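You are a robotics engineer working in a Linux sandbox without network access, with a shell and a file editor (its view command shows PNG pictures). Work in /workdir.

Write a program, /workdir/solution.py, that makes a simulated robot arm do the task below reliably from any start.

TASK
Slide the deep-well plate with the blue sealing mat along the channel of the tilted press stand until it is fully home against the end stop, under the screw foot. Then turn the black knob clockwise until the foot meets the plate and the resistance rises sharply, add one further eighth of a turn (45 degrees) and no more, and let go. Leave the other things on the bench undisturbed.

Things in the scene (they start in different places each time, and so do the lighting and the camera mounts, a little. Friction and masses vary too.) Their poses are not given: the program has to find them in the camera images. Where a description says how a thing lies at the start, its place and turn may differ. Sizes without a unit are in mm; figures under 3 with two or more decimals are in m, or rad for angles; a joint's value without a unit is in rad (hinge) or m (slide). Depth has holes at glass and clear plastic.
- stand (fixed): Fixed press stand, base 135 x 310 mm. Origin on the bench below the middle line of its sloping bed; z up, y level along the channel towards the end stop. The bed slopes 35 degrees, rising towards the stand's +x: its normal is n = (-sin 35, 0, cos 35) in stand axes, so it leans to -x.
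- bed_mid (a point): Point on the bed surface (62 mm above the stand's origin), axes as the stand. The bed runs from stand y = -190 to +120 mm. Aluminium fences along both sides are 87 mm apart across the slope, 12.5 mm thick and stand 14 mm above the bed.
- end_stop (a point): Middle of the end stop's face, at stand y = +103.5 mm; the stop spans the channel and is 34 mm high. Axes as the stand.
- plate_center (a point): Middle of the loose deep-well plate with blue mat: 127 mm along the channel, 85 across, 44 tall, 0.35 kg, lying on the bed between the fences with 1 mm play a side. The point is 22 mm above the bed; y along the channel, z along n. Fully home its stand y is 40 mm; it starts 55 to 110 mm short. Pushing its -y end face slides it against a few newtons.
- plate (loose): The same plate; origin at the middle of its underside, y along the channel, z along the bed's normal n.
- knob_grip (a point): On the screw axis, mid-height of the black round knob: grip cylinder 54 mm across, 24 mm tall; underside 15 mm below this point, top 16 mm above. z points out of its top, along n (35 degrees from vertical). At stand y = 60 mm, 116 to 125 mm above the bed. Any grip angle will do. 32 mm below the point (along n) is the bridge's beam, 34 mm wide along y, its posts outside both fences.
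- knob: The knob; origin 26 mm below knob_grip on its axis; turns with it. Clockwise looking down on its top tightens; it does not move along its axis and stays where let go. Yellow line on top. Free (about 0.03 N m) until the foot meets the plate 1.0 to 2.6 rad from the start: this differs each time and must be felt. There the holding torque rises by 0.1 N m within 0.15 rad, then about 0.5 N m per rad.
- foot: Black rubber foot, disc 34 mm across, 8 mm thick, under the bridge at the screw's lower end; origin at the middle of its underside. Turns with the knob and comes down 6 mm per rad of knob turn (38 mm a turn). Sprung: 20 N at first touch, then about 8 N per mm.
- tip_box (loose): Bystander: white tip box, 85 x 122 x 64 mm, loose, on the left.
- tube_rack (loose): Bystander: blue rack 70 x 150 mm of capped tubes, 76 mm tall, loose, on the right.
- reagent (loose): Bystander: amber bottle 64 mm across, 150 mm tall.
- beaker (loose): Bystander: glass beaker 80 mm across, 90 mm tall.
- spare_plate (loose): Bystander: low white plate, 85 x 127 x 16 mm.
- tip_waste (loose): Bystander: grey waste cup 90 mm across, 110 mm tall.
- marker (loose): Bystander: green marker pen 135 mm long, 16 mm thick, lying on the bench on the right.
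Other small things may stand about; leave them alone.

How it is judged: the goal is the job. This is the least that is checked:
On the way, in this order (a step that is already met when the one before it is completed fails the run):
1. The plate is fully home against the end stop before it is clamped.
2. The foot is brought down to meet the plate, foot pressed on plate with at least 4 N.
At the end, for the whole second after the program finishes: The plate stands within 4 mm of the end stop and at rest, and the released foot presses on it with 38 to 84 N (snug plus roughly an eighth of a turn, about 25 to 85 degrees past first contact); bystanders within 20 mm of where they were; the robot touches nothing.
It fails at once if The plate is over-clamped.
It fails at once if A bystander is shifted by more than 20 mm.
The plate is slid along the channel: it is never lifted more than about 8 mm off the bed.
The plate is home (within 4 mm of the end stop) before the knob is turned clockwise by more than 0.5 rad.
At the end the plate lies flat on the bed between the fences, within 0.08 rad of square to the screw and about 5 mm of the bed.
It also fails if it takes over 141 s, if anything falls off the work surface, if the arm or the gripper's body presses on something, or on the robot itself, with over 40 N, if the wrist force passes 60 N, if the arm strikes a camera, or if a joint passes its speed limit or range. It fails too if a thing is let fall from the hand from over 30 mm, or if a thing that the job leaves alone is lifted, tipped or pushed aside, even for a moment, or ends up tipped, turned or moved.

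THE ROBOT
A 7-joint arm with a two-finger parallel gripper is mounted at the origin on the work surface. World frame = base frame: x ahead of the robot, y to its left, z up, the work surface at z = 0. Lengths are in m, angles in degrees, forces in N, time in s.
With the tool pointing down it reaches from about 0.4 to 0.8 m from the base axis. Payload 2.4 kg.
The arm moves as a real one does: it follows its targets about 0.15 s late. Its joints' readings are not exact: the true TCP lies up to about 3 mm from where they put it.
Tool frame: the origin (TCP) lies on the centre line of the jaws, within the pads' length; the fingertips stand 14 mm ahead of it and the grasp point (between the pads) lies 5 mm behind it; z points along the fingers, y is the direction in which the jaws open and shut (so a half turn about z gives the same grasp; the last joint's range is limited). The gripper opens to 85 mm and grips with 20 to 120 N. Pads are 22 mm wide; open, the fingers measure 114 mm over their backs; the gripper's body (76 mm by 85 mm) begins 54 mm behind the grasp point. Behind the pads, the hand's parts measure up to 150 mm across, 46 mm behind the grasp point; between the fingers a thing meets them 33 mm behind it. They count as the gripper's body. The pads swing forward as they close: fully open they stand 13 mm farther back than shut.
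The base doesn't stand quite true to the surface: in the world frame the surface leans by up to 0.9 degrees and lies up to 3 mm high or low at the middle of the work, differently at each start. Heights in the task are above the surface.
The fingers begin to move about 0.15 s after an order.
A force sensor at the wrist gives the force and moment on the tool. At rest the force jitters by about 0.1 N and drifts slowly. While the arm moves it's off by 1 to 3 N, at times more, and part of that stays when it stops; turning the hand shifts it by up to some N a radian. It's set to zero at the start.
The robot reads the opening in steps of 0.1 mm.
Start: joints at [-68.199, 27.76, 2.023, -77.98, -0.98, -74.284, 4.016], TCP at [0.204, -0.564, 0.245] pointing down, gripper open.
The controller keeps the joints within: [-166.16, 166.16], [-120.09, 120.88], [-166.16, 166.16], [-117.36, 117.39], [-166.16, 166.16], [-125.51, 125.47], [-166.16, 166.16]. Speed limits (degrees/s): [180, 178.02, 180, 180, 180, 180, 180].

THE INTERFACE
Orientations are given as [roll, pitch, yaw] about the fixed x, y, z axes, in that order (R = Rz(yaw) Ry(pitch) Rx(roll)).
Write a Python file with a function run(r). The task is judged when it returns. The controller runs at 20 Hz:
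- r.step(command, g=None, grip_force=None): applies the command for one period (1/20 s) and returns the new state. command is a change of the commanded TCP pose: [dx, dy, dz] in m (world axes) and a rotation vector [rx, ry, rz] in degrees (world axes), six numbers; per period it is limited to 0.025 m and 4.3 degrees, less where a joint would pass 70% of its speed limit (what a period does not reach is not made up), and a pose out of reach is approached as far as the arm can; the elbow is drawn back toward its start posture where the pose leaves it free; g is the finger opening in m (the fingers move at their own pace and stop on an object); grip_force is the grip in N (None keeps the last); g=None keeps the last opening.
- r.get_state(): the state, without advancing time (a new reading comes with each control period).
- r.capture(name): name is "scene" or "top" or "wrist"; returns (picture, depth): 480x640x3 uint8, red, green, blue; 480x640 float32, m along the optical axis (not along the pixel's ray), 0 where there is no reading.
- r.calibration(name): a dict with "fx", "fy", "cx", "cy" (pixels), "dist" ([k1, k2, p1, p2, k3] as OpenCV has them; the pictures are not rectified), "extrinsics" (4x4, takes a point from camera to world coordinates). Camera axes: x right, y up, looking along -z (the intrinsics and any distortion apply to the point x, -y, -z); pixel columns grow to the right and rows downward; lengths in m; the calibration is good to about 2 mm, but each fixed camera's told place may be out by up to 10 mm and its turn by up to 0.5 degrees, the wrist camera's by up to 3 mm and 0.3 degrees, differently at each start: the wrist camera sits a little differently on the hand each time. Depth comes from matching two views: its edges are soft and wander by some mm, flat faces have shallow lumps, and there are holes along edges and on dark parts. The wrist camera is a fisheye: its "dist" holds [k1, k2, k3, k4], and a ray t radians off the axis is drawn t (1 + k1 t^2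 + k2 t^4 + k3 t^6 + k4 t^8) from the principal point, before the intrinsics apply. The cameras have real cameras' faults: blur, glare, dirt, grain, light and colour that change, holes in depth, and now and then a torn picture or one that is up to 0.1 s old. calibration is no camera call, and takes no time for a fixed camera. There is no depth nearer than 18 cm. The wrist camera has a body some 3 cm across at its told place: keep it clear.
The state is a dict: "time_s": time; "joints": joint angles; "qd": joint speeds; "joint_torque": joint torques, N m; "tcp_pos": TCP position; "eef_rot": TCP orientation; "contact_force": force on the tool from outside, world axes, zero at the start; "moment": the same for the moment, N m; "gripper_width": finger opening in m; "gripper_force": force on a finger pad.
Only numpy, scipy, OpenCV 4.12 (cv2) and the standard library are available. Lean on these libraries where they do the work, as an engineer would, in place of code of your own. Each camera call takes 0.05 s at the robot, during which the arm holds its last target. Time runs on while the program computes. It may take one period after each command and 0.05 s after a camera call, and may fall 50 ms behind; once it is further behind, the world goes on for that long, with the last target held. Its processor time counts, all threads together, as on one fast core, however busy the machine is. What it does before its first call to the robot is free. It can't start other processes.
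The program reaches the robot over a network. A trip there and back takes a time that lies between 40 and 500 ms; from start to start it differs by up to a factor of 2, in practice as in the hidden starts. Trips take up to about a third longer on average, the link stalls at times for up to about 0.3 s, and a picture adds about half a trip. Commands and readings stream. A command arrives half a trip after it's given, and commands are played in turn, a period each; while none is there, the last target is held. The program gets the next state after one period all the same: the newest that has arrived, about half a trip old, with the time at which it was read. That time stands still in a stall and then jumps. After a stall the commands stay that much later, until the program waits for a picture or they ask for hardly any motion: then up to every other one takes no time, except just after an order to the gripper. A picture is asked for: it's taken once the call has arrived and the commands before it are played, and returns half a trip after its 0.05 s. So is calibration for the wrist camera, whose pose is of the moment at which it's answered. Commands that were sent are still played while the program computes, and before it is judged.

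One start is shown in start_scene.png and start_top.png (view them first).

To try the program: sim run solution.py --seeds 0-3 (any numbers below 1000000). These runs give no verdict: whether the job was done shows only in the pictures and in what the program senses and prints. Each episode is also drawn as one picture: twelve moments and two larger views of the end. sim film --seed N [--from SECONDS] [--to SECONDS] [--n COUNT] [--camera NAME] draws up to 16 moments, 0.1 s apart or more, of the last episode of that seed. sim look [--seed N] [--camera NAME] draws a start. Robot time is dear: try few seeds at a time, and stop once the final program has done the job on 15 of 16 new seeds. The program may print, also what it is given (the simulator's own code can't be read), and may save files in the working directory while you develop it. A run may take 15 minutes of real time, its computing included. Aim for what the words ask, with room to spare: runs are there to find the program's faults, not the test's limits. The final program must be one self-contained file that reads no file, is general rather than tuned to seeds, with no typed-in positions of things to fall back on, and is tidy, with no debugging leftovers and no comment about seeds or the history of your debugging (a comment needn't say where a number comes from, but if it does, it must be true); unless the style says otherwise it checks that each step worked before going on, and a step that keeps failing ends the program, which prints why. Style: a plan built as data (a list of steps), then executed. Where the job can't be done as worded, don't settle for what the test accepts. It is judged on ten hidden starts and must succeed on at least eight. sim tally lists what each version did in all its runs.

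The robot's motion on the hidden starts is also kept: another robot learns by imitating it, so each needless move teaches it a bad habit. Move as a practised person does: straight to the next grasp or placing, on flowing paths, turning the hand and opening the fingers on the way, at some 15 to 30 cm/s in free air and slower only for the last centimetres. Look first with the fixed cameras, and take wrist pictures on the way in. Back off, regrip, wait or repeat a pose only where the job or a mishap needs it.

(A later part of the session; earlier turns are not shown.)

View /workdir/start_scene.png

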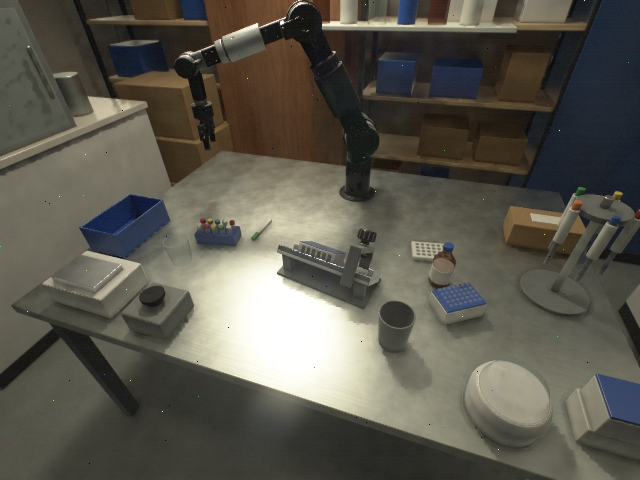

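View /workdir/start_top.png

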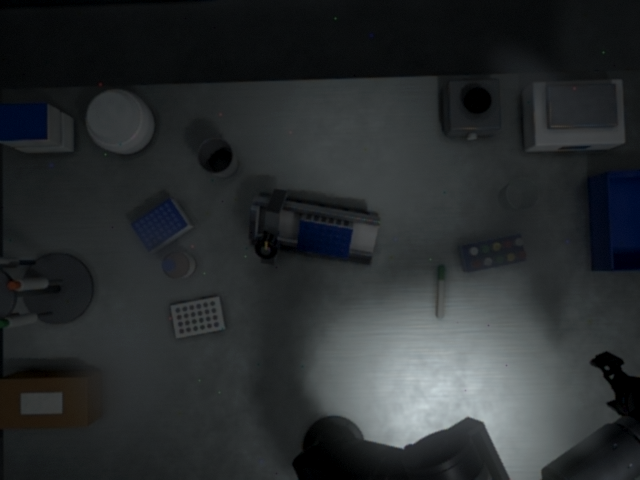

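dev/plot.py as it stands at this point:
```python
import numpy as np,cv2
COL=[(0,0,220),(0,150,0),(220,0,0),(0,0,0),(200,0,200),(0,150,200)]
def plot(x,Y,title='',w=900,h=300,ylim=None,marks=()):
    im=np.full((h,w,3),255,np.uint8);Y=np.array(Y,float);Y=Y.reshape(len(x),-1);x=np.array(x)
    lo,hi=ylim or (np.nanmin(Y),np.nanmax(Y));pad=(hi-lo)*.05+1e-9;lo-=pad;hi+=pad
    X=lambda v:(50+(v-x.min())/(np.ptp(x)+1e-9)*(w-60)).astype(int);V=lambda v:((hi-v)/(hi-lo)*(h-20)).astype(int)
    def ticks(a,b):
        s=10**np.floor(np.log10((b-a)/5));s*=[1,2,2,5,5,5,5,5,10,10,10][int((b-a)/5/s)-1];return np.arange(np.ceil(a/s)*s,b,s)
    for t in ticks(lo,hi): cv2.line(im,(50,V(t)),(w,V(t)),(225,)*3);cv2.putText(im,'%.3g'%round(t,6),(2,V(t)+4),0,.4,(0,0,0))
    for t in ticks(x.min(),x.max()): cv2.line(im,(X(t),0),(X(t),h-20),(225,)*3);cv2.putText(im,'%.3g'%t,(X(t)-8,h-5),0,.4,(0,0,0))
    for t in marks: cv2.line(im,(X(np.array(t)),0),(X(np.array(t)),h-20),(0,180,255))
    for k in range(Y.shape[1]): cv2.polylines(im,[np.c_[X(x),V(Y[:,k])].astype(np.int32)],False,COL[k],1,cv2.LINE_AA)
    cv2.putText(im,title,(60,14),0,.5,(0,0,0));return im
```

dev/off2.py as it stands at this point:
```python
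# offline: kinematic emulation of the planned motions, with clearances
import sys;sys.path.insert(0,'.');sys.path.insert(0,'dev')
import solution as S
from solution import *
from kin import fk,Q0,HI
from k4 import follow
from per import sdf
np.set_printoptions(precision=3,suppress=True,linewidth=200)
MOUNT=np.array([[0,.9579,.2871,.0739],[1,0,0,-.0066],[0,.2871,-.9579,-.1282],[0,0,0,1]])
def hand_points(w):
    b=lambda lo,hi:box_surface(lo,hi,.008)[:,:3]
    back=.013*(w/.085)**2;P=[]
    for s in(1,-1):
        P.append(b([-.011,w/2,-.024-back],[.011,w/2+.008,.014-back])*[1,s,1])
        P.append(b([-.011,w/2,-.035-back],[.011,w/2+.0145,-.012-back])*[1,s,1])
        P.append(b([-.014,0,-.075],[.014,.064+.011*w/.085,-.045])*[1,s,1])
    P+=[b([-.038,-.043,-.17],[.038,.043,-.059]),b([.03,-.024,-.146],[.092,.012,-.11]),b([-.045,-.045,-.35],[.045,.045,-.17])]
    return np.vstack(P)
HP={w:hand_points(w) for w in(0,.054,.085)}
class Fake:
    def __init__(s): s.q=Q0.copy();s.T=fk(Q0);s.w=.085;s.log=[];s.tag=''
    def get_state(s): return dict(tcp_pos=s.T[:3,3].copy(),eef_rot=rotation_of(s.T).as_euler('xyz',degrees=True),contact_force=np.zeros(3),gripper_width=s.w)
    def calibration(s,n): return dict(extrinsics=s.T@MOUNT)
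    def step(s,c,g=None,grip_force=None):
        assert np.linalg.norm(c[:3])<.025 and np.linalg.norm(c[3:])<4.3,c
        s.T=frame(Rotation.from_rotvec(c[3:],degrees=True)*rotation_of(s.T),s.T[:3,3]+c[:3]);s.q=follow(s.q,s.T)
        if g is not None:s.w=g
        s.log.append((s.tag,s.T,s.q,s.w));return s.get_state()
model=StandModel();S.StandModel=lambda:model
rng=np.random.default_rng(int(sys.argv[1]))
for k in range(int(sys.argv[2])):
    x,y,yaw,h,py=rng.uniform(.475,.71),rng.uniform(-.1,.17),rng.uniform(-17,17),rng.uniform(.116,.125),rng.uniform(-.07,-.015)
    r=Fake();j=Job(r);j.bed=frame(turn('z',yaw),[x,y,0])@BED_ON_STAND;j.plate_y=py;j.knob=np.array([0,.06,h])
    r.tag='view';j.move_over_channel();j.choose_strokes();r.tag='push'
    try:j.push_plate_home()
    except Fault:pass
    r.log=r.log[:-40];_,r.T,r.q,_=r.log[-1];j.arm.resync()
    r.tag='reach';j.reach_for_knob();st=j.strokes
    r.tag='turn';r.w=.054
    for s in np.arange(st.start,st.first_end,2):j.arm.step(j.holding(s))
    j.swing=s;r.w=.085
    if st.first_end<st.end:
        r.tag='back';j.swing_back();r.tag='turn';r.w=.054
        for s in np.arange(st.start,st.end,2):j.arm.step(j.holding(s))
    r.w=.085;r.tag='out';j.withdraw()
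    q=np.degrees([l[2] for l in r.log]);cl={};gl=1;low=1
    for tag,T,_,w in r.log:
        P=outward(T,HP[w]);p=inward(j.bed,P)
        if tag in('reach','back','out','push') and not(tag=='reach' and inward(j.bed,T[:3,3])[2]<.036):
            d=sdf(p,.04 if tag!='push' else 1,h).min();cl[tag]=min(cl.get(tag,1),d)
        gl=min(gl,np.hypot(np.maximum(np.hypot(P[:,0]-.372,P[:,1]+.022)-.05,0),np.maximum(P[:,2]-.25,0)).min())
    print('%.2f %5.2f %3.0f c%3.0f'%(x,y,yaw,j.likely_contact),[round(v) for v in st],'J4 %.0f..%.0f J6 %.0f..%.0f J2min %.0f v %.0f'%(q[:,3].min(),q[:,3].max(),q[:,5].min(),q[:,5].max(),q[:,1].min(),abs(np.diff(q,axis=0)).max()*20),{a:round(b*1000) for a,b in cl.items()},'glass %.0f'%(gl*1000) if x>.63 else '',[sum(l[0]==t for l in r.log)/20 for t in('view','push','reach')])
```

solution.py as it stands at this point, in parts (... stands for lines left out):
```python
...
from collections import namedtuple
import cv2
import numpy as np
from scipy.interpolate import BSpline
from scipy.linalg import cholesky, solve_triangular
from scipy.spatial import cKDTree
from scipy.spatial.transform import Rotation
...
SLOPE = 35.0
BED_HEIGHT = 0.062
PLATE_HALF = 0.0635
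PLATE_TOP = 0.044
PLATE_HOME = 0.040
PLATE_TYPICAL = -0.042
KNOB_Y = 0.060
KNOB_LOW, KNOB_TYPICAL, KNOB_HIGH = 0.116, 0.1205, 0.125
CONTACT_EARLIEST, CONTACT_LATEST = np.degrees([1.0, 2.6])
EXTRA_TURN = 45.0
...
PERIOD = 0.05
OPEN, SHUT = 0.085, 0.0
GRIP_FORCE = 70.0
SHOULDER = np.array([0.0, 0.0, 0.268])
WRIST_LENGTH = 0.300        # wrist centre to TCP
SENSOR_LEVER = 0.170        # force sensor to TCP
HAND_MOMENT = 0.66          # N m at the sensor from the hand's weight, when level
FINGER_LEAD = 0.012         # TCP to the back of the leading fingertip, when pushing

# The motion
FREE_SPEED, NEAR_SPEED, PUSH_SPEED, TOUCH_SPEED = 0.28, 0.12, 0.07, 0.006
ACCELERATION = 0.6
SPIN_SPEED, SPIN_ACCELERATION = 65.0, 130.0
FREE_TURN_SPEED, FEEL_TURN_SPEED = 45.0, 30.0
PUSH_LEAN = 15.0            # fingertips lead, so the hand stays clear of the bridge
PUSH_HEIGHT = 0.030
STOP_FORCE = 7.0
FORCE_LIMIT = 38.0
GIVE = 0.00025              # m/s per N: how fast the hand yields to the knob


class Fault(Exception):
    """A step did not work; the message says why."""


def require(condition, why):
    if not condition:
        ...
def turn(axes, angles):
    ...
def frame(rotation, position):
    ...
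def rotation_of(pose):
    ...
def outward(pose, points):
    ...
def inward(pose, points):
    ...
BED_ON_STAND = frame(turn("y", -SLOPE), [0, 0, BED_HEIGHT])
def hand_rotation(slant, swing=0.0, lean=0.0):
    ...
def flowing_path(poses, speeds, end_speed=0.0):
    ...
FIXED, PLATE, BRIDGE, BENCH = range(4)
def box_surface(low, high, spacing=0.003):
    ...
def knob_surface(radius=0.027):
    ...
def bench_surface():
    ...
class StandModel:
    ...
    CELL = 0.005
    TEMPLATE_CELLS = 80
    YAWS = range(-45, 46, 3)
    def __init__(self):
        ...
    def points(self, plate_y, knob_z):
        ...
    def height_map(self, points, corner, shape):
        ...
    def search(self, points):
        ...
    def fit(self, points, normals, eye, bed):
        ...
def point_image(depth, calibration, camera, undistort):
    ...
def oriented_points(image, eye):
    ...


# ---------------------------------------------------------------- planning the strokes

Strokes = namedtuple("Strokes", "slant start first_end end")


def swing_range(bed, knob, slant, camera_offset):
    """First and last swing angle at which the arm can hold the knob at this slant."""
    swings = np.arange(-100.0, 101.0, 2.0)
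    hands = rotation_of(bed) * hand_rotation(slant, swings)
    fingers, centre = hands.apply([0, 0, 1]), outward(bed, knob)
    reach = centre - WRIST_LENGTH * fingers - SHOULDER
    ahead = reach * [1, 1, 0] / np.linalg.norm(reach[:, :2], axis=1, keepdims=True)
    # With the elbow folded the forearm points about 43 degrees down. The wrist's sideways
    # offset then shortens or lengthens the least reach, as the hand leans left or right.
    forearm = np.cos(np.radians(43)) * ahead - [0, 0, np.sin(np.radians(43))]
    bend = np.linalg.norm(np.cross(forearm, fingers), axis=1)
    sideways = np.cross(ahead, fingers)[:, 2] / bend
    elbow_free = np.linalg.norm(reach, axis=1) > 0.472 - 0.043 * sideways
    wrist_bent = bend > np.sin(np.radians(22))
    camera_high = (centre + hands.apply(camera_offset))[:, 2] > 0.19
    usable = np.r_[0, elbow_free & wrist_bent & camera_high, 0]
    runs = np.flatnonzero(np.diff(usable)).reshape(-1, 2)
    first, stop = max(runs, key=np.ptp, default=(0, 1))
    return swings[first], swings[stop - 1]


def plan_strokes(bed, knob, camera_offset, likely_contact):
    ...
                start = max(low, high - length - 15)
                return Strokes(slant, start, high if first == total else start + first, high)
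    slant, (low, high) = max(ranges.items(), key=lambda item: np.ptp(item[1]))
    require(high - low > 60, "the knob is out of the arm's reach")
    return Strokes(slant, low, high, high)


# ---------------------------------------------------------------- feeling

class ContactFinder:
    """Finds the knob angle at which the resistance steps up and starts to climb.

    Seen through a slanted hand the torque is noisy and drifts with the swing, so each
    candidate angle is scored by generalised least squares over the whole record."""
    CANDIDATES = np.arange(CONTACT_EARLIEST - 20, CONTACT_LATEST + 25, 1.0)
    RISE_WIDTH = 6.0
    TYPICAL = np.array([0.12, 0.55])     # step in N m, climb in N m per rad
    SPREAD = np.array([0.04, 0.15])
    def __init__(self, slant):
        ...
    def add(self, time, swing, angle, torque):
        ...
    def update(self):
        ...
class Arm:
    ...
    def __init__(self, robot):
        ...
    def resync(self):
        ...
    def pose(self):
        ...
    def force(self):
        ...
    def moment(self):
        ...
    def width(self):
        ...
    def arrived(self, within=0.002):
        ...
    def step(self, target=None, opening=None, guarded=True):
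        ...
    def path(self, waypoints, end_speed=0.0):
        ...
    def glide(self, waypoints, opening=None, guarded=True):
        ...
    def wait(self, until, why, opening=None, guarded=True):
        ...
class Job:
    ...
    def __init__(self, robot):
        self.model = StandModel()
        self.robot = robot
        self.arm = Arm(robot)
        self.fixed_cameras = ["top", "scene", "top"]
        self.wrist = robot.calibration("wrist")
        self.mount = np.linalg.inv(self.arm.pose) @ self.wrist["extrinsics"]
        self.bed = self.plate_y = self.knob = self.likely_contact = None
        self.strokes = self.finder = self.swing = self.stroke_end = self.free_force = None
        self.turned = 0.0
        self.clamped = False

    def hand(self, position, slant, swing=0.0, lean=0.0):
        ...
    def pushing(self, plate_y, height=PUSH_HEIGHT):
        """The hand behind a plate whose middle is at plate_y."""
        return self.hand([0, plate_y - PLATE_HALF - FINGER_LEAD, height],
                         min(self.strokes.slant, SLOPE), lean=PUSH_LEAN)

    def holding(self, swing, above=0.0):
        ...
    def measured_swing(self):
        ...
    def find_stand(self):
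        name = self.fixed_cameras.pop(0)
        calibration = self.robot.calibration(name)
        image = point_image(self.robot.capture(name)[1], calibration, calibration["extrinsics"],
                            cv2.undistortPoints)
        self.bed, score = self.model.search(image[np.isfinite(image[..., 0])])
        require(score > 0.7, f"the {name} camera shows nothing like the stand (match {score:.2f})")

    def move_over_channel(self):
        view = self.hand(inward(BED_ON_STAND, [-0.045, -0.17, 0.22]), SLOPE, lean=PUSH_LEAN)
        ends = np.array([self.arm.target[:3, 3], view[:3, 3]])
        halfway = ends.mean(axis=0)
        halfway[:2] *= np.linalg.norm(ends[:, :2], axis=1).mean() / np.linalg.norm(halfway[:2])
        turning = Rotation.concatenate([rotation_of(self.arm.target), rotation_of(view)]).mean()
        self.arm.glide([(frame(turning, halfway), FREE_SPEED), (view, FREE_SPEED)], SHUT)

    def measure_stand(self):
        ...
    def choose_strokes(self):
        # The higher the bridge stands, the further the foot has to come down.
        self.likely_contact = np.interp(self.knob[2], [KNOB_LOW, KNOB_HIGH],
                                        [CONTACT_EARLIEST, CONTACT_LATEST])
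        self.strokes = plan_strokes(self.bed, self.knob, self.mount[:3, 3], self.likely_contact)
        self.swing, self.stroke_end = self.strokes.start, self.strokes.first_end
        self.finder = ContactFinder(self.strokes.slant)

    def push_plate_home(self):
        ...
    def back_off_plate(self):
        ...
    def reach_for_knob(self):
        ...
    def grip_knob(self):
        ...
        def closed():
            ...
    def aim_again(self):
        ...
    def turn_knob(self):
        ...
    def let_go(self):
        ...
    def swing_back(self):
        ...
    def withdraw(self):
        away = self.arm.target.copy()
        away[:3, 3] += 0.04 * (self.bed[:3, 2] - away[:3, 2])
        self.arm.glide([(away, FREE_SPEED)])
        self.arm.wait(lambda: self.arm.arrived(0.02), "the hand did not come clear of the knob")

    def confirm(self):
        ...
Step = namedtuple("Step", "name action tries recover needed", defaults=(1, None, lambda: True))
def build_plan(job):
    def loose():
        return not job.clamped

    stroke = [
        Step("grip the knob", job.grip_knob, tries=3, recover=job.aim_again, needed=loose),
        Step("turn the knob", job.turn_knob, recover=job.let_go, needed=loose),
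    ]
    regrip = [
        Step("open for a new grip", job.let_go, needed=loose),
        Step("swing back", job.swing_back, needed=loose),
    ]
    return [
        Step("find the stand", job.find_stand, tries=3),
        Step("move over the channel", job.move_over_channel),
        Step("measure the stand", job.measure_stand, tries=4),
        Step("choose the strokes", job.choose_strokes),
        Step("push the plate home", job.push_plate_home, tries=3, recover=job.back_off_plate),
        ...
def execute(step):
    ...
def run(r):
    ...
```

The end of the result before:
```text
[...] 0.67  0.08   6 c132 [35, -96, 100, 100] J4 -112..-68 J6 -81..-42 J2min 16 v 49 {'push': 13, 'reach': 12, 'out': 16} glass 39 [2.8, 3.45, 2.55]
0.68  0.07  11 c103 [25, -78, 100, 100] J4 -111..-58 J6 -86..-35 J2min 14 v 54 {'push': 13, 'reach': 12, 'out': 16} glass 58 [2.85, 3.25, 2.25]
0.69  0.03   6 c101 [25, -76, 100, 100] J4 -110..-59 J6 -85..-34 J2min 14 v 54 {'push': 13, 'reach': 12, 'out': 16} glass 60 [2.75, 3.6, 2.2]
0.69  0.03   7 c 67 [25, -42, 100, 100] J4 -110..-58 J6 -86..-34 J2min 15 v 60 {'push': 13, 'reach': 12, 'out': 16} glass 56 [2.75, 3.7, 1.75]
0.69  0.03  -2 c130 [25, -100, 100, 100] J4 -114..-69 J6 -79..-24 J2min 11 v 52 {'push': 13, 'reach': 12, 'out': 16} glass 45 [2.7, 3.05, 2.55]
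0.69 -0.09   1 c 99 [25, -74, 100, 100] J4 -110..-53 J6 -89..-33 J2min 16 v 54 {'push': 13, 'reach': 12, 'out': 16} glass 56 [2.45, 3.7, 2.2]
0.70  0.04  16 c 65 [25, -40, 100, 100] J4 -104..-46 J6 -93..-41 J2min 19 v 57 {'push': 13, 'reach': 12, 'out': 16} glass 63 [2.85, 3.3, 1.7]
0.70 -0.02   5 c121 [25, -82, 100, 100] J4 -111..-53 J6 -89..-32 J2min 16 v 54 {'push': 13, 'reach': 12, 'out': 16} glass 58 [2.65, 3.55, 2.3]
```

```bash
cd /workdir; python3 - <<'E'
s=open('solution.py').read()
a=s.index('def swing_range');b=s.index('# ---------------------------------------------------------------- feeling')
s=s[:a]+'''def elbow_free(tcp, hands):
    """For each hand rotation, whether the elbow stays short of its folded limit."""
    fingers = hands.apply([0, 0, 1])
    reach = tcp - WRIST_LENGTH * fingers - SHOULDER
    ahead = reach * [1, 1, 0] / np.linalg.norm(reach[:, :2], axis=1, keepdims=True)
    # With the elbow folded the forearm points about 43 degrees down. The wrist's sideways
    # offset then shortens or lengthens the least reach, as the hand leans left or right.
    forearm = np.cos(np.radians(43)) * ahead - [0, 0, np.sin(np.radians(43))]
    sideways = np.cross(ahead, fingers)[:, 2] / np.linalg.norm(np.cross(forearm, fingers), axis=1)
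    return np.linalg.norm(reach, axis=1) > 0.474 - 0.043 * sideways


def push_slant(bed):
    """The least slant at which the arm can push the plate all the way."""
    hands = rotation_of(bed) * hand_rotation(SLANTS, lean=PUSH_LEAN)
    free = elbow_free(outward(bed, [0, PLATE_HOME - PLATE_HALF, PUSH_HEIGHT]), hands)
    require(free.any(), "the plate is out of the arm's reach")
    return SLANTS[free.argmax()]


def swing_range(bed, knob, slant, camera_offset):
    """First and last swing angle at which the arm can hold the knob at this slant."""
    swings = np.arange(-100.0, 101.0, 2.0)
    hands, centre = rotation_of(bed) * hand_rotation(slant, swings), outward(bed, knob)
    camera_high = (centre + hands.apply(camera_offset))[:, 2] > CAMERA_FLOOR
    usable = np.r_[0, elbow_free(centre, hands) & camera_high, 0]
    runs = np.flatnonzero(np.diff(usable)).reshape(-1, 2)
    first, stop = max(runs, key=np.ptp, default=(0, 1))
    return swings[first], swings[stop - 1]


def plan_strokes(bed, knob, camera_offset, likely_contact):
    """One stroke if the reach allows it, else two with the contact inside the second.
    The least slant that does is taken, as the torque is felt better there."""
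    total = likely_contact + EXTRA_TURN + SPARE_TURN
    last = RUN_UP + EXTRA_TURN + SPARE_TURN
    ranges = {slant: swing_range(bed, knob, slant, camera_offset) for slant in SLANTS}
    for first in (total, total - last):
        length = max(first, last)
        for slant, (low, high) in ranges.items():
            if high - low >= length:
                start = (low + high - length) / 2
                return Strokes(slant, start, high if first == total else start + first, high)
    slant, (low, high) = max(ranges.items(), key=lambda item: np.ptp(item[1]))
    require(high - low > 60, "the knob is out of the arm's reach")
    return Strokes(slant, low, high, high)


'''+s[b:]
s=s.replace('''PUSH_HEIGHT = 0.030
''','''PUSH_HEIGHT = 0.030
SLANTS = np.arange(35, 61, 5)   # of the hand from the bed's normal; 35 is upright
CAMERA_FLOOR = 0.19         # the wrist camera passes over the bystanders
RUN_UP = 35.0               # free turning wanted in the stroke that meets the plate
SPARE_TURN = 15.0           # reach kept in hand in case the contact comes late
''')
s=s.replace("min(self.strokes.slant, SLOPE), lean=PUSH_LEAN)","self.push_slant, lean=PUSH_LEAN)")
s=s.replace("        self.swing, self.stroke_end = self.strokes.start, self.strokes.first_end\n","        self.push_slant = push_slant(self.bed)\n        self.swing, self.stroke_end = self.strokes.start, self.strokes.first_end\n")
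s=s.replace("self.knob = self.likely_contact = None","self.knob = self.likely_contact = self.push_slant = None")
s=s.replace("score > 0.7","score > 0.6")
open('solution.py','w').write(s)
s=open('dev/off2.py').read()
s=s.replace("[sum(l[0]==t","j.push_slant,[round(np.degrees(min(l[2][3] for l in r.log if l[0]==t))) for t in('view','push','reach','turn','out')],[sum(l[0]==t")
s=s.replace("    r=Fake();","    if k<2: x=.48\n    r=Fake();")
open('dev/off2.py','w').write(s)
E
export OMP_NUM_THREADS=1; for i in 1 2 3 4; do python3 dev/off2.py $i 10 > /tmp/o$i 2>&1 & done; wait; cat /tmp/o? | sort
```

```text
0.48  0.03 -12 c125 [45, -70, 19, 34] J4 -117..-78 J6 -82..-45 J2min 6 v 63 {'push': 13, 'reach': 12, 'back': 15, 'out': 16}  35 [-109, -114, -117, -112, -112] [2.2, 3.65, 2.2]
0.48  0.04  16 c 65 [50, -26, 3, 72] J4 -114..-78 J6 -82..-54 J2min 9 v 61 {'push': 13, 'reach': 12, 'back': 15, 'out': 15}  35 [-93, -106, -114, -113, -112] [2.35, 3.3, 1.65]
0.48  0.12  -3 c108 [40, -72, 0, 32] J4 -115..-78 J6 -79..-44 J2min 5 v 63 {'push': 13, 'reach': 12, 'back': 16, 'out': 16}  35 [-109, -113, -115, -112, -112] [2.55, 3.75, 2.2]
0.48  0.12 -11 c137 [35, -86, 16, 20] J4 -115..-78 J6 -80..-48 J2min 3 v 57 {'push': 13, 'reach': 12, 'back': 16, 'out': 16}  40 [-114, -115, -115, -113, -112] [2.5, 3.35, 2.4]
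0.48  0.16  -7 c 86 [35, -84, -33, 24] J4 -118..-78 J6 -80..-41 J2min 3 v 62 {'push': 13, 'reach': 12, 'back': 16, 'out': 16}  35 [-113, -118, -117, -112, -112] [2.65, 3.1, 2.35]
0.48  0.16 -12 c144 [35, -92, 18, 26] J4 -120..-78 J6 -84..-40 J2min 1 v 63 {'push': 13, 'reach': 12, 'back': 16, 'out': 16}  35 [-116, -120, -118, -111, -111] [2.65, 3.5, 2.45]
0.48 -0.02  11 c 66 [50, -24, 7, 74] J4 -114..-78 J6 -83..-54 J2min 9 v 64 {'push': 13, 'reach': 12, 'back': 15, 'out': 15}  35 [-92, -106, -114, -113, -112] [2.15, 3.3, 1.6]
0.48 -0.04  10 c111 [50, -22, 54, 76] J4 -114..-78 J6 -84..-55 J2min 9 v 65 {'push': 13, 'reach': 12, 'back': 15, 'out': 15}  35 [-91, -105, -114, -113, -111] [2.05, 3.7, 1.6]
0.48 -0.05 -15 c 83 [45, -62, -14, 38] J4 -115..-78 J6 -78..-47 J2min 7 v 63 {'push': 13, 'reach': 12, 'back': 15, 'out': 16}  35 [-105, -112, -115, -113, -111] [1.95, 3.25, 2.05]
0.52  0.14   6 c135 [35, -59, 41, 48] J4 -113..-78 J6 -74..-47 J2min 5 v 59 {'push': 13, 'reach': 12, 'back': 16, 'out': 16}  35 [-99, -103, -113, -112, -113] [2.7, 3.3, 2.0]
0.52 -0.04  16 c138 [45, -17, 87, 92] J4 -112..-78 J6 -83..-59 J2min 9 v 64 {'push': 13, 'reach': 12, 'back': 15, 'out': 16}  35 [-84, -97, -112, -111, -111] [2.2, 3.45, 1.55]
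0.55  0.04 -10 c 67 [35, -80, 52, 52] J4 -113..-78 J6 -74..-42 J2min 6 v 57 {'push': 13, 'reach': 12, 'out': 16}  35 [-99, -102, -112, -112, -113] [2.4, 3.75, 2.3]
0.56  0.04  13 c128 [35, -28, 66, 74] J4 -112..-78 J6 -78..-54 J2min 9 v 63 {'push': 13, 'reach': 12, 'back': 16, 'out': 16}  35 [-86, -94, -112, -112, -112] [2.5, 3.5, 1.6]
0.56  0.16  15 c 74 [35, -64, 74, 74] J4 -113..-78 J6 -75..-47 J2min 10 v 56 {'push': 13, 'reach': 12, 'out': 16}  35 [-90, -93, -112, -112, -113] [2.85, 3.3, 2.05]
0.56 -0.08   5 c143 [35, -28, 80, 84] J4 -112..-77 J6 -81..-53 J2min 10 v 60 {'push': 13, 'reach': 12, 'back': 16, 'out': 16}  35 [-82, -90, -112, -111, -111] [2.15, 3.6, 1.65]
0.57  0.04   3 c136 [35, -47, 55, 68] J4 -112..-78 J6 -74..-49 J2min 8 v 59 {'push': 13, 'reach': 12, 'back': 16, 'out': 16}  35 [-89, -95, -110, -112, -112] [2.45, 3.45, 1.85]
0.57  0.04  -2 c111 [35, -52, 24, 62] J4 -113..-78 J6 -74..-45 J2min 7 v 60 {'push': 13, 'reach': 12, 'back': 16, 'out': 16}  35 [-92, -98, -109, -112, -113] [2.4, 3.2, 1.9]
0.58 -0.06  -3 c 76 [35, -57, 80, 80] J4 -113..-78 J6 -77..-50 J2min 11 v 57 {'push': 13, 'reach': 12, 'out': 16}  35 [-84, -91, -113, -113, -113] [2.15, 3.55, 1.95]
0.59  0.04   9 c 71 [35, -51, 86, 86] J4 -113..-78 J6 -79..-51 J2min 13 v 56 {'push': 13, 'reach': 12, 'out': 16}  35 [-84, -89, -111, -112, -113] [2.55, 3.15, 1.9]
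0.59  0.04  16 c 89 [40, -51, 100, 100] J4 -113..-73 J6 -82..-55 J2min 15 v 56 {'push': 13, 'reach': 12, 'out': 16}  35 [-82, -86, -112, -112, -113] [2.55, 3.6, 1.9]
0.60  0.07  15 c111 [35, -28, 47, 92] J4 -113..-75 J6 -80..-53 J2min 14 v 61 {'push': 13, 'reach': 12, 'back': 16, 'out': 16}  35 [-84, -86, -104, -112, -113] [2.7, 3.55, 1.6]
0.60 -0.07   4 c128 [35, -26, 68, 94] J4 -112..-73 J6 -82..-55 J2min 15 v 60 {'push': 13, 'reach': 12, 'back': 16, 'out': 16}  35 [-80, -85, -105, -111, -112] [2.25, 3.3, 1.6]
0.61  0.03   9 c 60 [35, -43, 96, 96] J4 -114..-74 J6 -81..-51 J2min 14 v 57 {'push': 13, 'reach': 12, 'out': 16}  35 [-82, -84, -106, -112, -114] [2.55, 3.25, 1.75]
0.61 -0.06  -2 c119 [35, -36, 47, 88] J4 -113..-77 J6 -79..-49 J2min 12 v 59 {'push': 13, 'reach': 12, 'back': 16, 'out': 16}  35 [-82, -86, -103, -112, -113] [2.25, 3.45, 1.7]
0.62  0.16   6 c 93 [35, -81, 92, 92] J4 -116..-78 J6 -74..-36 J2min 11 v 52 {'push': 13, 'reach': 12, 'out': 16}  35 [-88, -84, -103, -113, -116] [2.95, 3.6, 2.3]
0.62 -0.02   8 c123 [35, -28, 61, 100] J4 -112..-69 J6 -83..-54 J2min 16 v 59 {'push': 13, 'reach': 12, 'back': 16, 'out': 16}  35 [-80, -81, -101, -111, -112] [2.45, 3.6, 1.6]
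0.63  0.13   3 c 81 [35, -76, 90, 90] J4 -116..-78 J6 -74..-36 J2min 11 v 52 {'push': 13, 'reach': 12, 'out': 16}  35 [-88, -86, -102, -113, -116] [2.85, 3.15, 2.2]
0.64  0.11 -11 c 99 [35, -87, 86, 86] J4 -117..-78 J6 -76..-25 J2min 9 v 69 {'push': 13, 'reach': 12, 'out': 16} glass 44 35 [-92, -93, -93, -114, -117] [2.75, 3.5, 2.4]
0.64  0.15   6 c 70 [35, -66, 98, 98] J4 -116..-78 J6 -75..-35 J2min 13 v 55 {'push': 13, 'reach': 12, 'out': 16} glass 31 35 [-86, -82, -95, -113, -116] [2.95, 3.4, 2.1]
0.65  0.05  -6 c130 [35, -98, 94, 94] J4 -116..-78 J6 -74..-34 J2min 11 v 55 {'push': 13, 'reach': 12, 'out': 16} glass 23 35 [-85, -83, -107, -113, -116] [2.6, 3.55, 2.55]
0.65  0.05  -8 c 72 [35, -71, 90, 90] J4 -116..-78 J6 -74..-33 J2min 11 v 56 {'push': 13, 'reach': 12, 'out': 16} glass 24 35 [-86, -87, -96, -113, -116] [2.6, 3.05, 2.15]
0.65  0.14 -14 c135 [35, -54, 46, 92] J4 -118..-72 J6 -82..-16 J2min 9 v 117 {'push': 13, 'reach': 12, 'back': 16, 'out': 16} glass 63 35 [-93, -93, -91, -114, -118] [2.9, 3.45, 1.95]
0.65 -0.02  -1 c147 [35, -48, 64, 100] J4 -114..-70 J6 -80..-45 J2min 14 v 54 {'push': 13, 'reach': 12, 'back': 16, 'out': 16} glass 14 35 [-81, -79, -98, -112, -114] [2.45, 3.05, 1.85]
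0.67  0.08   6 c132 [35, -94, 100, 100] J4 -113..-68 J6 -81..-42 J2min 16 v 49 {'push': 13, 'reach': 12, 'out': 16} glass 34 35 [-82, -75, -111, -110, -113] [2.8, 3.45, 2.5]
0.68  0.07  11 c103 [35, -75, 100, 100] J4 -106..-58 J6 -86..-48 J2min 20 v 51 {'push': 13, 'reach': 12, 'out': 16} glass 57 35 [-80, -69, -105, -104, -106] [2.85, 3.25, 2.2]
0.69  0.03   6 c101 [35, -77, 100, 100] J4 -107..-59 J6 -85..-46 J2min 20 v 49 {'push': 13, 'reach': 12, 'out': 16} glass 59 35 [-80, -68, -103, -104, -107] [2.75, 3.6, 2.25]
0.69  0.03   7 c 67 [35, -60, 100, 100] J4 -106..-58 J6 -86..-47 J2min 20 v 50 {'push': 13, 'reach': 12, 'out': 16} glass 59 35 [-80, -68, -96, -103, -106] [2.75, 3.7, 2.0]
0.69  0.03  -2 c130 [35, -95, 100, 100] J4 -113..-69 J6 -79..-37 J2min 15 v 51 {'push': 13, 'reach': 12, 'out': 16} glass 40 35 [-81, -74, -105, -109, -113] [2.7, 3.05, 2.5]
0.69 -0.09   1 c 99 [35, -73, 100, 100] J4 -104..-53 J6 -89..-46 J2min 22 v 50 {'push': 13, 'reach': 12, 'out': 16} glass 66 35 [-78, -65, -104, -103, -104] [2.45, 3.7, 2.2]
0.70 -0.02   5 c121 [35, -86, 100, 100] J4 -109..-53 J6 -89..-43 J2min 22 v 53 {'push': 13, 'reach': 12, 'out': 16} glass 61 35 [-79, -65, -109, -108, -104] [2.65, 3.55, 2.35]
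```

```bash
cd /workdir; python3 - <<'E'
s=open('solution.py').read()
s=s.replace('''def elbow_free(tcp, hands):
    """For each hand rotation, whether the elbow stays short of its folded limit."""''','''def elbow_room(tcp, hands):
    """For each hand rotation, how far the wrist is beyond the folded elbow's least reach."""''')
s=s.replace("return np.linalg.norm(reach, axis=1) > 0.474 - 0.043 * sideways","return np.linalg.norm(reach, axis=1) - (0.474 - 0.043 * sideways)")
s=s.replace("free = elbow_free(outward(bed, [0, PLATE_HOME - PLATE_HALF, PUSH_HEIGHT]), hands)","free = elbow_room(outward(bed, [0, PLATE_HOME - PLATE_HALF, PUSH_HEIGHT]), hands) > 0.03")
s=s.replace("np.r_[0, elbow_free(centre, hands) & camera_high, 0]","np.r_[0, (elbow_room(centre, hands) > 0) & camera_high, 0]")
s=s.replace("np.arange(-100.0, 101.0, 2.0)","np.arange(-104.0, 91.0, 2.0)")
s=s.replace("        self.push_slant = push_slant(self.bed)\n","")
s=s.replace('''        view = self.hand(inward(BED_ON_STAND, [-0.045, -0.17, 0.22]), SLOPE, lean=PUSH_LEAN)
''','''        self.push_slant = push_slant(self.bed)
        view = self.hand(inward(BED_ON_STAND, [-0.045, -0.17, 0.22]), self.push_slant, lean=PUSH_LEAN)
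''')
s=s.replace('''        away = self.arm.target.copy()
        away[:3, 3] += 0.04 * (self.bed[:3, 2] - away[:3, 2])
        self.arm.glide([(away, FREE_SPEED)])
''','''        off = self.holding(self.swing, 0.04)
        away = frame(rotation_of(off), off[:3, 3] + [0, 0, 0.035])
        self.arm.glide([(off, FREE_SPEED), (away, FREE_SPEED)])
''')
open('solution.py','w').write(s)
s=open('dev/off2.py').read()
s=s.replace("r.w=.085;r.tag='out'","j.swing=s;r.w=.085;r.tag='out'")
open('dev/off2.py','w').write(s)
E
export OMP_NUM_THREADS=1; for i in 1 2 3 4; do python3 dev/off2.py $i 10 > /tmp/o$i 2>&1 & done; wait; cat /tmp/o? | sort | grep -E "^0.48|glass"
cat > dev/hook.py <<'E'


# ---- development logging
import pickle as _pk
class _Spy:
    def __init__(s,r): s.r=r;s.log=[];s.pics=[];s.tag=''
    def __getattr__(s,n): return getattr(s.r,n)
    def step(s,c,g=None,grip_force=None):
        st=s.r.step(c,g,grip_force);s.log.append((s.tag,np.array(c),g,st));return st
    def capture(s,n):
        p=s.r.capture(n);s.pics.append((n,p,s.r.get_state()));return p
def run(r):
    cv2.setNumThreads(1);spy=_Spy(r);job=Job(spy);info={}
    for step in build_plan(job):
        spy.tag=step.name
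        if not step.needed(): continue
        ok=execute(step);info.setdefault('t',[]).append((step.name,round(job.arm.state['time_s'],1)))
        if step.name=='choose the strokes': info['knob0']=job.knob.copy();print('stand',job.bed[:2,3].round(3),'yaw %.0f'%np.degrees(np.arctan2(-job.bed[0,1],job.bed[1,1])),'plate %.4f h %.4f likely %.0f'%(job.plate_y,job.knob[2],job.likely_contact),[round(v) for v in job.strokes])
        if step.name=='push the plate home': print('short %.1f'%(1000*(job.pushing(PLATE_HOME)[:3,3]-job.arm.pose[:3,3])@job.bed[:3,1]))
        if step.name=='turn the knob': print('turned %.1f contact %.0f evidence %.0f'%(job.turned,job.finder.angle,job.finder.evidence),'shift',((job.knob-info['knob0'])*1000).round(1))
        if not ok: print('STOPPED',step.name);break
    print([t for _,t in info['t']],'J4 min %.1f'%min(l[3]['joints'][3] for l in spy.log))
    spy.tag='after'
    for _ in range(6): spy.step(np.zeros(6))
    spy.capture('wrist')
    info.update(log=spy.log,pics=spy.pics,bed=job.bed,mount=job.mount,wrist=job.wrist,strokes=tuple(job.strokes),samples=job.finder.samples,contact=job.finder.angle,turned=job.turned,likely=job.likely_contact,knob=job.knob)
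    _pk.dump(info,open('/workdir/data/r_%.3f_%.3f.pkl'%tuple(job.bed[:2,3]),'wb'))
E
cat solution.py dev/hook.py > dev/logged.py; sim run dev/logged.py --seeds 0-2
```

```text
0.48  0.03 -12 c125 [45, -70, 19, 34] J4 -112..-78 J6 -82..-57 J2min 6 v 51 {'push': 13, 'reach': 12, 'back': 15, 'out': 15}  45 [-102, -107, -112, -112, -112] [2.2, 3.65, 2.2]
0.48  0.04  16 c 65 [50, -26, 3, 72] J4 -114..-78 J6 -80..-54 J2min 9 v 61 {'push': 13, 'reach': 12, 'back': 15, 'out': 15}  35 [-93, -106, -114, -113, -113] [2.35, 3.3, 1.65]
0.48  0.12  -3 c108 [40, -72, 0, 32] J4 -113..-78 J6 -79..-51 J2min 5 v 57 {'push': 13, 'reach': 12, 'back': 16, 'out': 15}  40 [-106, -110, -112, -112, -113] [2.55, 3.75, 2.2]
0.48  0.12 -11 c137 [35, -86, 16, 20] J4 -113..-78 J6 -79..-48 J2min 5 v 51 {'push': 13, 'reach': 12, 'back': 16, 'out': 15}  45 [-107, -111, -113, -113, -112] [2.5, 3.35, 2.4]
0.48  0.16  -7 c 86 [35, -84, -33, 24] J4 -112..-78 J6 -80..-46 J2min 6 v 52 {'push': 13, 'reach': 12, 'back': 16, 'out': 15}  45 [-107, -111, -111, -112, -112] [2.65, 3.1, 2.35]
0.48  0.16 -12 c144 [35, -94, 16, 26] J4 -113..-78 J6 -84..-46 J2min 6 v 53 {'push': 13, 'reach': 12, 'back': 16, 'out': 15}  45 [-109, -113, -111, -111, -111] [2.65, 3.5, 2.5]
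0.48 -0.02  11 c 66 [50, -24, 7, 74] J4 -114..-78 J6 -81..-54 J2min 9 v 64 {'push': 13, 'reach': 12, 'back': 15, 'out': 15}  35 [-92, -106, -114, -113, -112] [2.15, 3.3, 1.6]
0.48 -0.04  10 c111 [50, -22, 54, 76] J4 -114..-78 J6 -83..-55 J2min 9 v 65 {'push': 13, 'reach': 12, 'back': 15, 'out': 15}  35 [-91, -105, -114, -113, -112] [2.05, 3.7, 1.6]
0.48 -0.05 -15 c 83 [45, -62, -14, 38] J4 -114..-78 J6 -78..-53 J2min 7 v 56 {'push': 13, 'reach': 12, 'back': 15, 'out': 15}  40 [-102, -108, -114, -113, -112] [1.95, 3.25, 2.05]
0.64  0.11 -11 c 99 [35, -88, 86, 86] J4 -114..-78 J6 -76..-25 J2min 11 v 67 {'push': 13, 'reach': 12, 'out': 15} glass 46 35 [-92, -93, -94, -113, -114] [2.75, 3.5, 2.4]
0.64  0.15   6 c 70 [35, -70, 90, 90] J4 -111..-78 J6 -75..-37 J2min 14 v 51 {'push': 13, 'reach': 12, 'out': 15} glass 51 35 [-86, -82, -97, -110, -111] [2.95, 3.4, 2.15]
0.65  0.05  -6 c130 [35, -102, 90, 90] J4 -112..-78 J6 -74..-35 J2min 13 v 51 {'push': 13, 'reach': 12, 'out': 15} glass 34 35 [-85, -83, -109, -111, -112] [2.6, 3.55, 2.6]
0.65  0.05  -8 c 72 [35, -71, 90, 90] J4 -114..-78 J6 -74..-33 J2min 12 v 56 {'push': 13, 'reach': 12, 'out': 15} glass 24 35 [-86, -87, -96, -113, -114] [2.6, 3.05, 2.15]
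0.65  0.14 -14 c135 [35, -57, 43, 90] J4 -114..-72 J6 -82..-17 J2min 12 v 97 {'push': 13, 'reach': 12, 'back': 16, 'out': 15} glass 67 35 [-93, -93, -91, -113, -114] [2.9, 3.45, 2.0]
0.65 -0.02  -1 c147 [35, -53, 59, 90] J4 -109..-70 J6 -80..-47 J2min 16 v 53 {'push': 13, 'reach': 12, 'back': 16, 'out': 15} glass 38 35 [-81, -79, -100, -107, -109] [2.45, 3.05, 1.95]
0.67  0.08   6 c132 [35, -52, 46, 90] J4 -106..-68 J6 -81..-45 J2min 17 v 52 {'push': 13, 'reach': 12, 'back': 16, 'out': 15} glass 62 35 [-82, -75, -94, -105, -106] [2.8, 3.45, 1.9]
0.68  0.07  11 c103 [35, -80, 90, 90] J4 -107..-58 J6 -86..-47 J2min 21 v 51 {'push': 13, 'reach': 12, 'out': 15} glass 72 35 [-80, -69, -107, -107, -101] [2.85, 3.25, 2.3]
0.69  0.03   6 c101 [35, -82, 90, 90] J4 -105..-59 J6 -85..-48 J2min 21 v 50 {'push': 13, 'reach': 12, 'out': 15} glass 74 35 [-80, -68, -105, -104, -102] [2.75, 3.6, 2.3]
0.69  0.03   7 c 67 [35, -65, 90, 90] J4 -101..-58 J6 -86..-49 J2min 22 v 50 {'push': 13, 'reach': 12, 'out': 15} glass 73 35 [-80, -68, -98, -100, -101] [2.75, 3.7, 2.05]
0.69  0.03  -2 c130 [35, -102, 90, 90] J4 -108..-69 J6 -79..-40 J2min 17 v 48 {'push': 13, 'reach': 12, 'out': 15} glass 66 35 [-81, -74, -108, -108, -106] [2.7, 3.05, 2.6]
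0.69 -0.09   1 c 99 [35, -78, 90, 90] J4 -106..-53 J6 -89..-44 J2min 23 v 52 {'push': 13, 'reach': 12, 'out': 15} glass 87 35 [-78, -65, -106, -106, -98] [2.45, 3.7, 2.25]
0.70 -0.02   5 c121 [40, -93, 90, 90] J4 -110..-53 J6 -89..-47 J2min 25 v 54 {'push': 13, 'reach': 12, 'out': 15} glass 86 35 [-79, -65, -110, -109, -97] [2.65, 3.55, 2.5]
seed 0: ran (21.84 s, 0.14 s of it while the program computed)
  peaks (forces smoothed over 0.04 s; joint_speed as a share of its limit): {'wrist_N': 21.2, 'joint_speed': 0.27}
  printed:
    stand [0.627 0.067] yaw -12 plate -0.0407 h 0.1215 likely 113 [35, -98, 80, 80]
    short 1.1
    turned 149.2 contact 105 evidence 85 shift [5.7 2.3 4. ]
    Plate home. The foot met it after 105 degrees and the knob was turned 44 degrees further.
    [0.0, 3.7, 4.8, 4.8, 8.5, 11.1, 12.1, 17.2, 18.1, 19.3, 19.3] J4 min -101.9
seed 1: ran (27.34 s, 0.14 s of it while the program computed)
  peaks (forces smoothed over 0.04 s; joint_speed as a share of its limit): {'wrist_N': 21.8, 'joint_speed': 0.3}
  printed:
    stand [0.588 0.145] yaw 11 plate -0.0394 h 0.1228 likely 127 [35, -46, 46, 82]
    short 2.8
    turned 90.3 contact inf evidence 0 shift [ 2.5 -1.   1. ]
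    turned 164.2 contact 120 evidence 241 shift [ 4.1 -1.1  2.1]
    Plate home. The foot met it after 120 degrees and the knob was turned 44 degrees further.
    [0.0, 4.1, 5.3, 5.3, 8.8, 10.6, 11.7, 14.9, 15.8, 17.7, 18.8, 22.3, 23.3, 24.5, 24.5] J4 min -102.4
seed 2: ran (20.87 s, 0.15 s of it while the program computed)
  peaks (forces smoothed over 0.04 s; joint_speed as a share of its limit): {'wrist_N': 16.79, 'joint_speed': 0.27}
  printed:
    stand [ 0.672 -0.064] yaw -11 plate -0.0549 h 0.1177 likely 74 [35, -72, 90, 90]
    short -0.1
    turned 116.2 contact 72 evidence 68 shift [1.2 1.9 0.7]
    Plate home. The foot met it after 72 degrees and the knob was turned 44 degrees further.
    [0.0, 3.4, 4.4, 4.4, 8.5, 10.7, 11.7, 16.1, 16.9, 18.1, 18.1] J4 min -97.2
seed 0 drawn, picture: /workdir/pics/film_10_0.png
seed 1 drawn, picture: /workdir/pics/film_10_1.png
seed 2 drawn, picture: /workdir/pics/film_10_2.png
3 run
```

View /workdir/pics/film_10_2.png

```bash
cd /workdir; cat > dev/a3.py <<'E'
import sys;sys.path.insert(0,'.');sys.path.insert(0,'dev')
from solution import *;from plot import *
import pickle
def line_angle(d,pic):
    """knob top rectified from a wrist picture; the yellow line's angle, clockwise from +x of the bed"""
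    _,(im,_),st=pic;cam=frame(turn('xyz',st['eef_rot']),st['tcp_pos'])@d['mount'];c=d['wrist']
    x,y=np.meshgrid(np.linspace(-.045,.045,200),np.linspace(.045,-.045,200))
    p=inward(cam,outward(d['bed'],np.c_[x.ravel(),y.ravel(),0*x.ravel()]+d['knob0']+[0,0,.016]))*[1,-1,-1]
    K=np.array([[c['fx'],0,c['cx']],[0,c['fy'],c['cy']],[0,0,1]])
    uv=cv2.fisheye.distortPoints((p[:,:2]/p[:,2:])[:,None],K,c['dist']).reshape(200,200,2).astype(np.float32)
    r=cv2.remap(im,uv,None,cv2.INTER_CUBIC);return np.clip(r*(230/np.percentile(r,99)),0,255).astype(np.uint8)[...,::-1].copy()
rows=[]
for f in sys.argv[1:]:
    d=pickle.load(open(f,'rb'));S=np.array(d['samples']);L=d['log'];bed=d['bed']
    t=np.array([l[3]['time_s'] for l in L]);F=np.array([l[3]['contact_force'] for l in L])@bed[:3,:3]
    C=np.array([l[1] for l in L]);i=np.arange(len(L))/20
    w=[p for p in d['pics'] if p[0]=='wrist'];k=[line_angle(d,p) for p in(w[-2],w[-1])]
    a=np.radians(d['turned']);cv2.line(k[1],(100+int(65*np.cos(a)),100+int(65*np.sin(a))),(100+int(99*np.cos(a)),100+int(99*np.sin(a))),(0,0,255),1,cv2.LINE_AA)
    k=cv2.resize(np.hstack(k),(520,260))
    rows.append(np.hstack([plot(S[:,2],S[:,3],f[5:]+' slant %d'%d['strokes'][0],500,260,marks=[min(d['contact'],300)]),plot(i,F,'F',500,260),plot(i,np.c_[np.linalg.norm(C[:,:3],axis=1)*2000,np.linalg.norm(C[:,3:],axis=1)*20],'cm/s, deg/s',480,260),k]))
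cv2.imwrite('pics/a.png',np.vstack(rows))
E
python3 dev/a3.py data/r_*
```

View /workdir/pics/a.png

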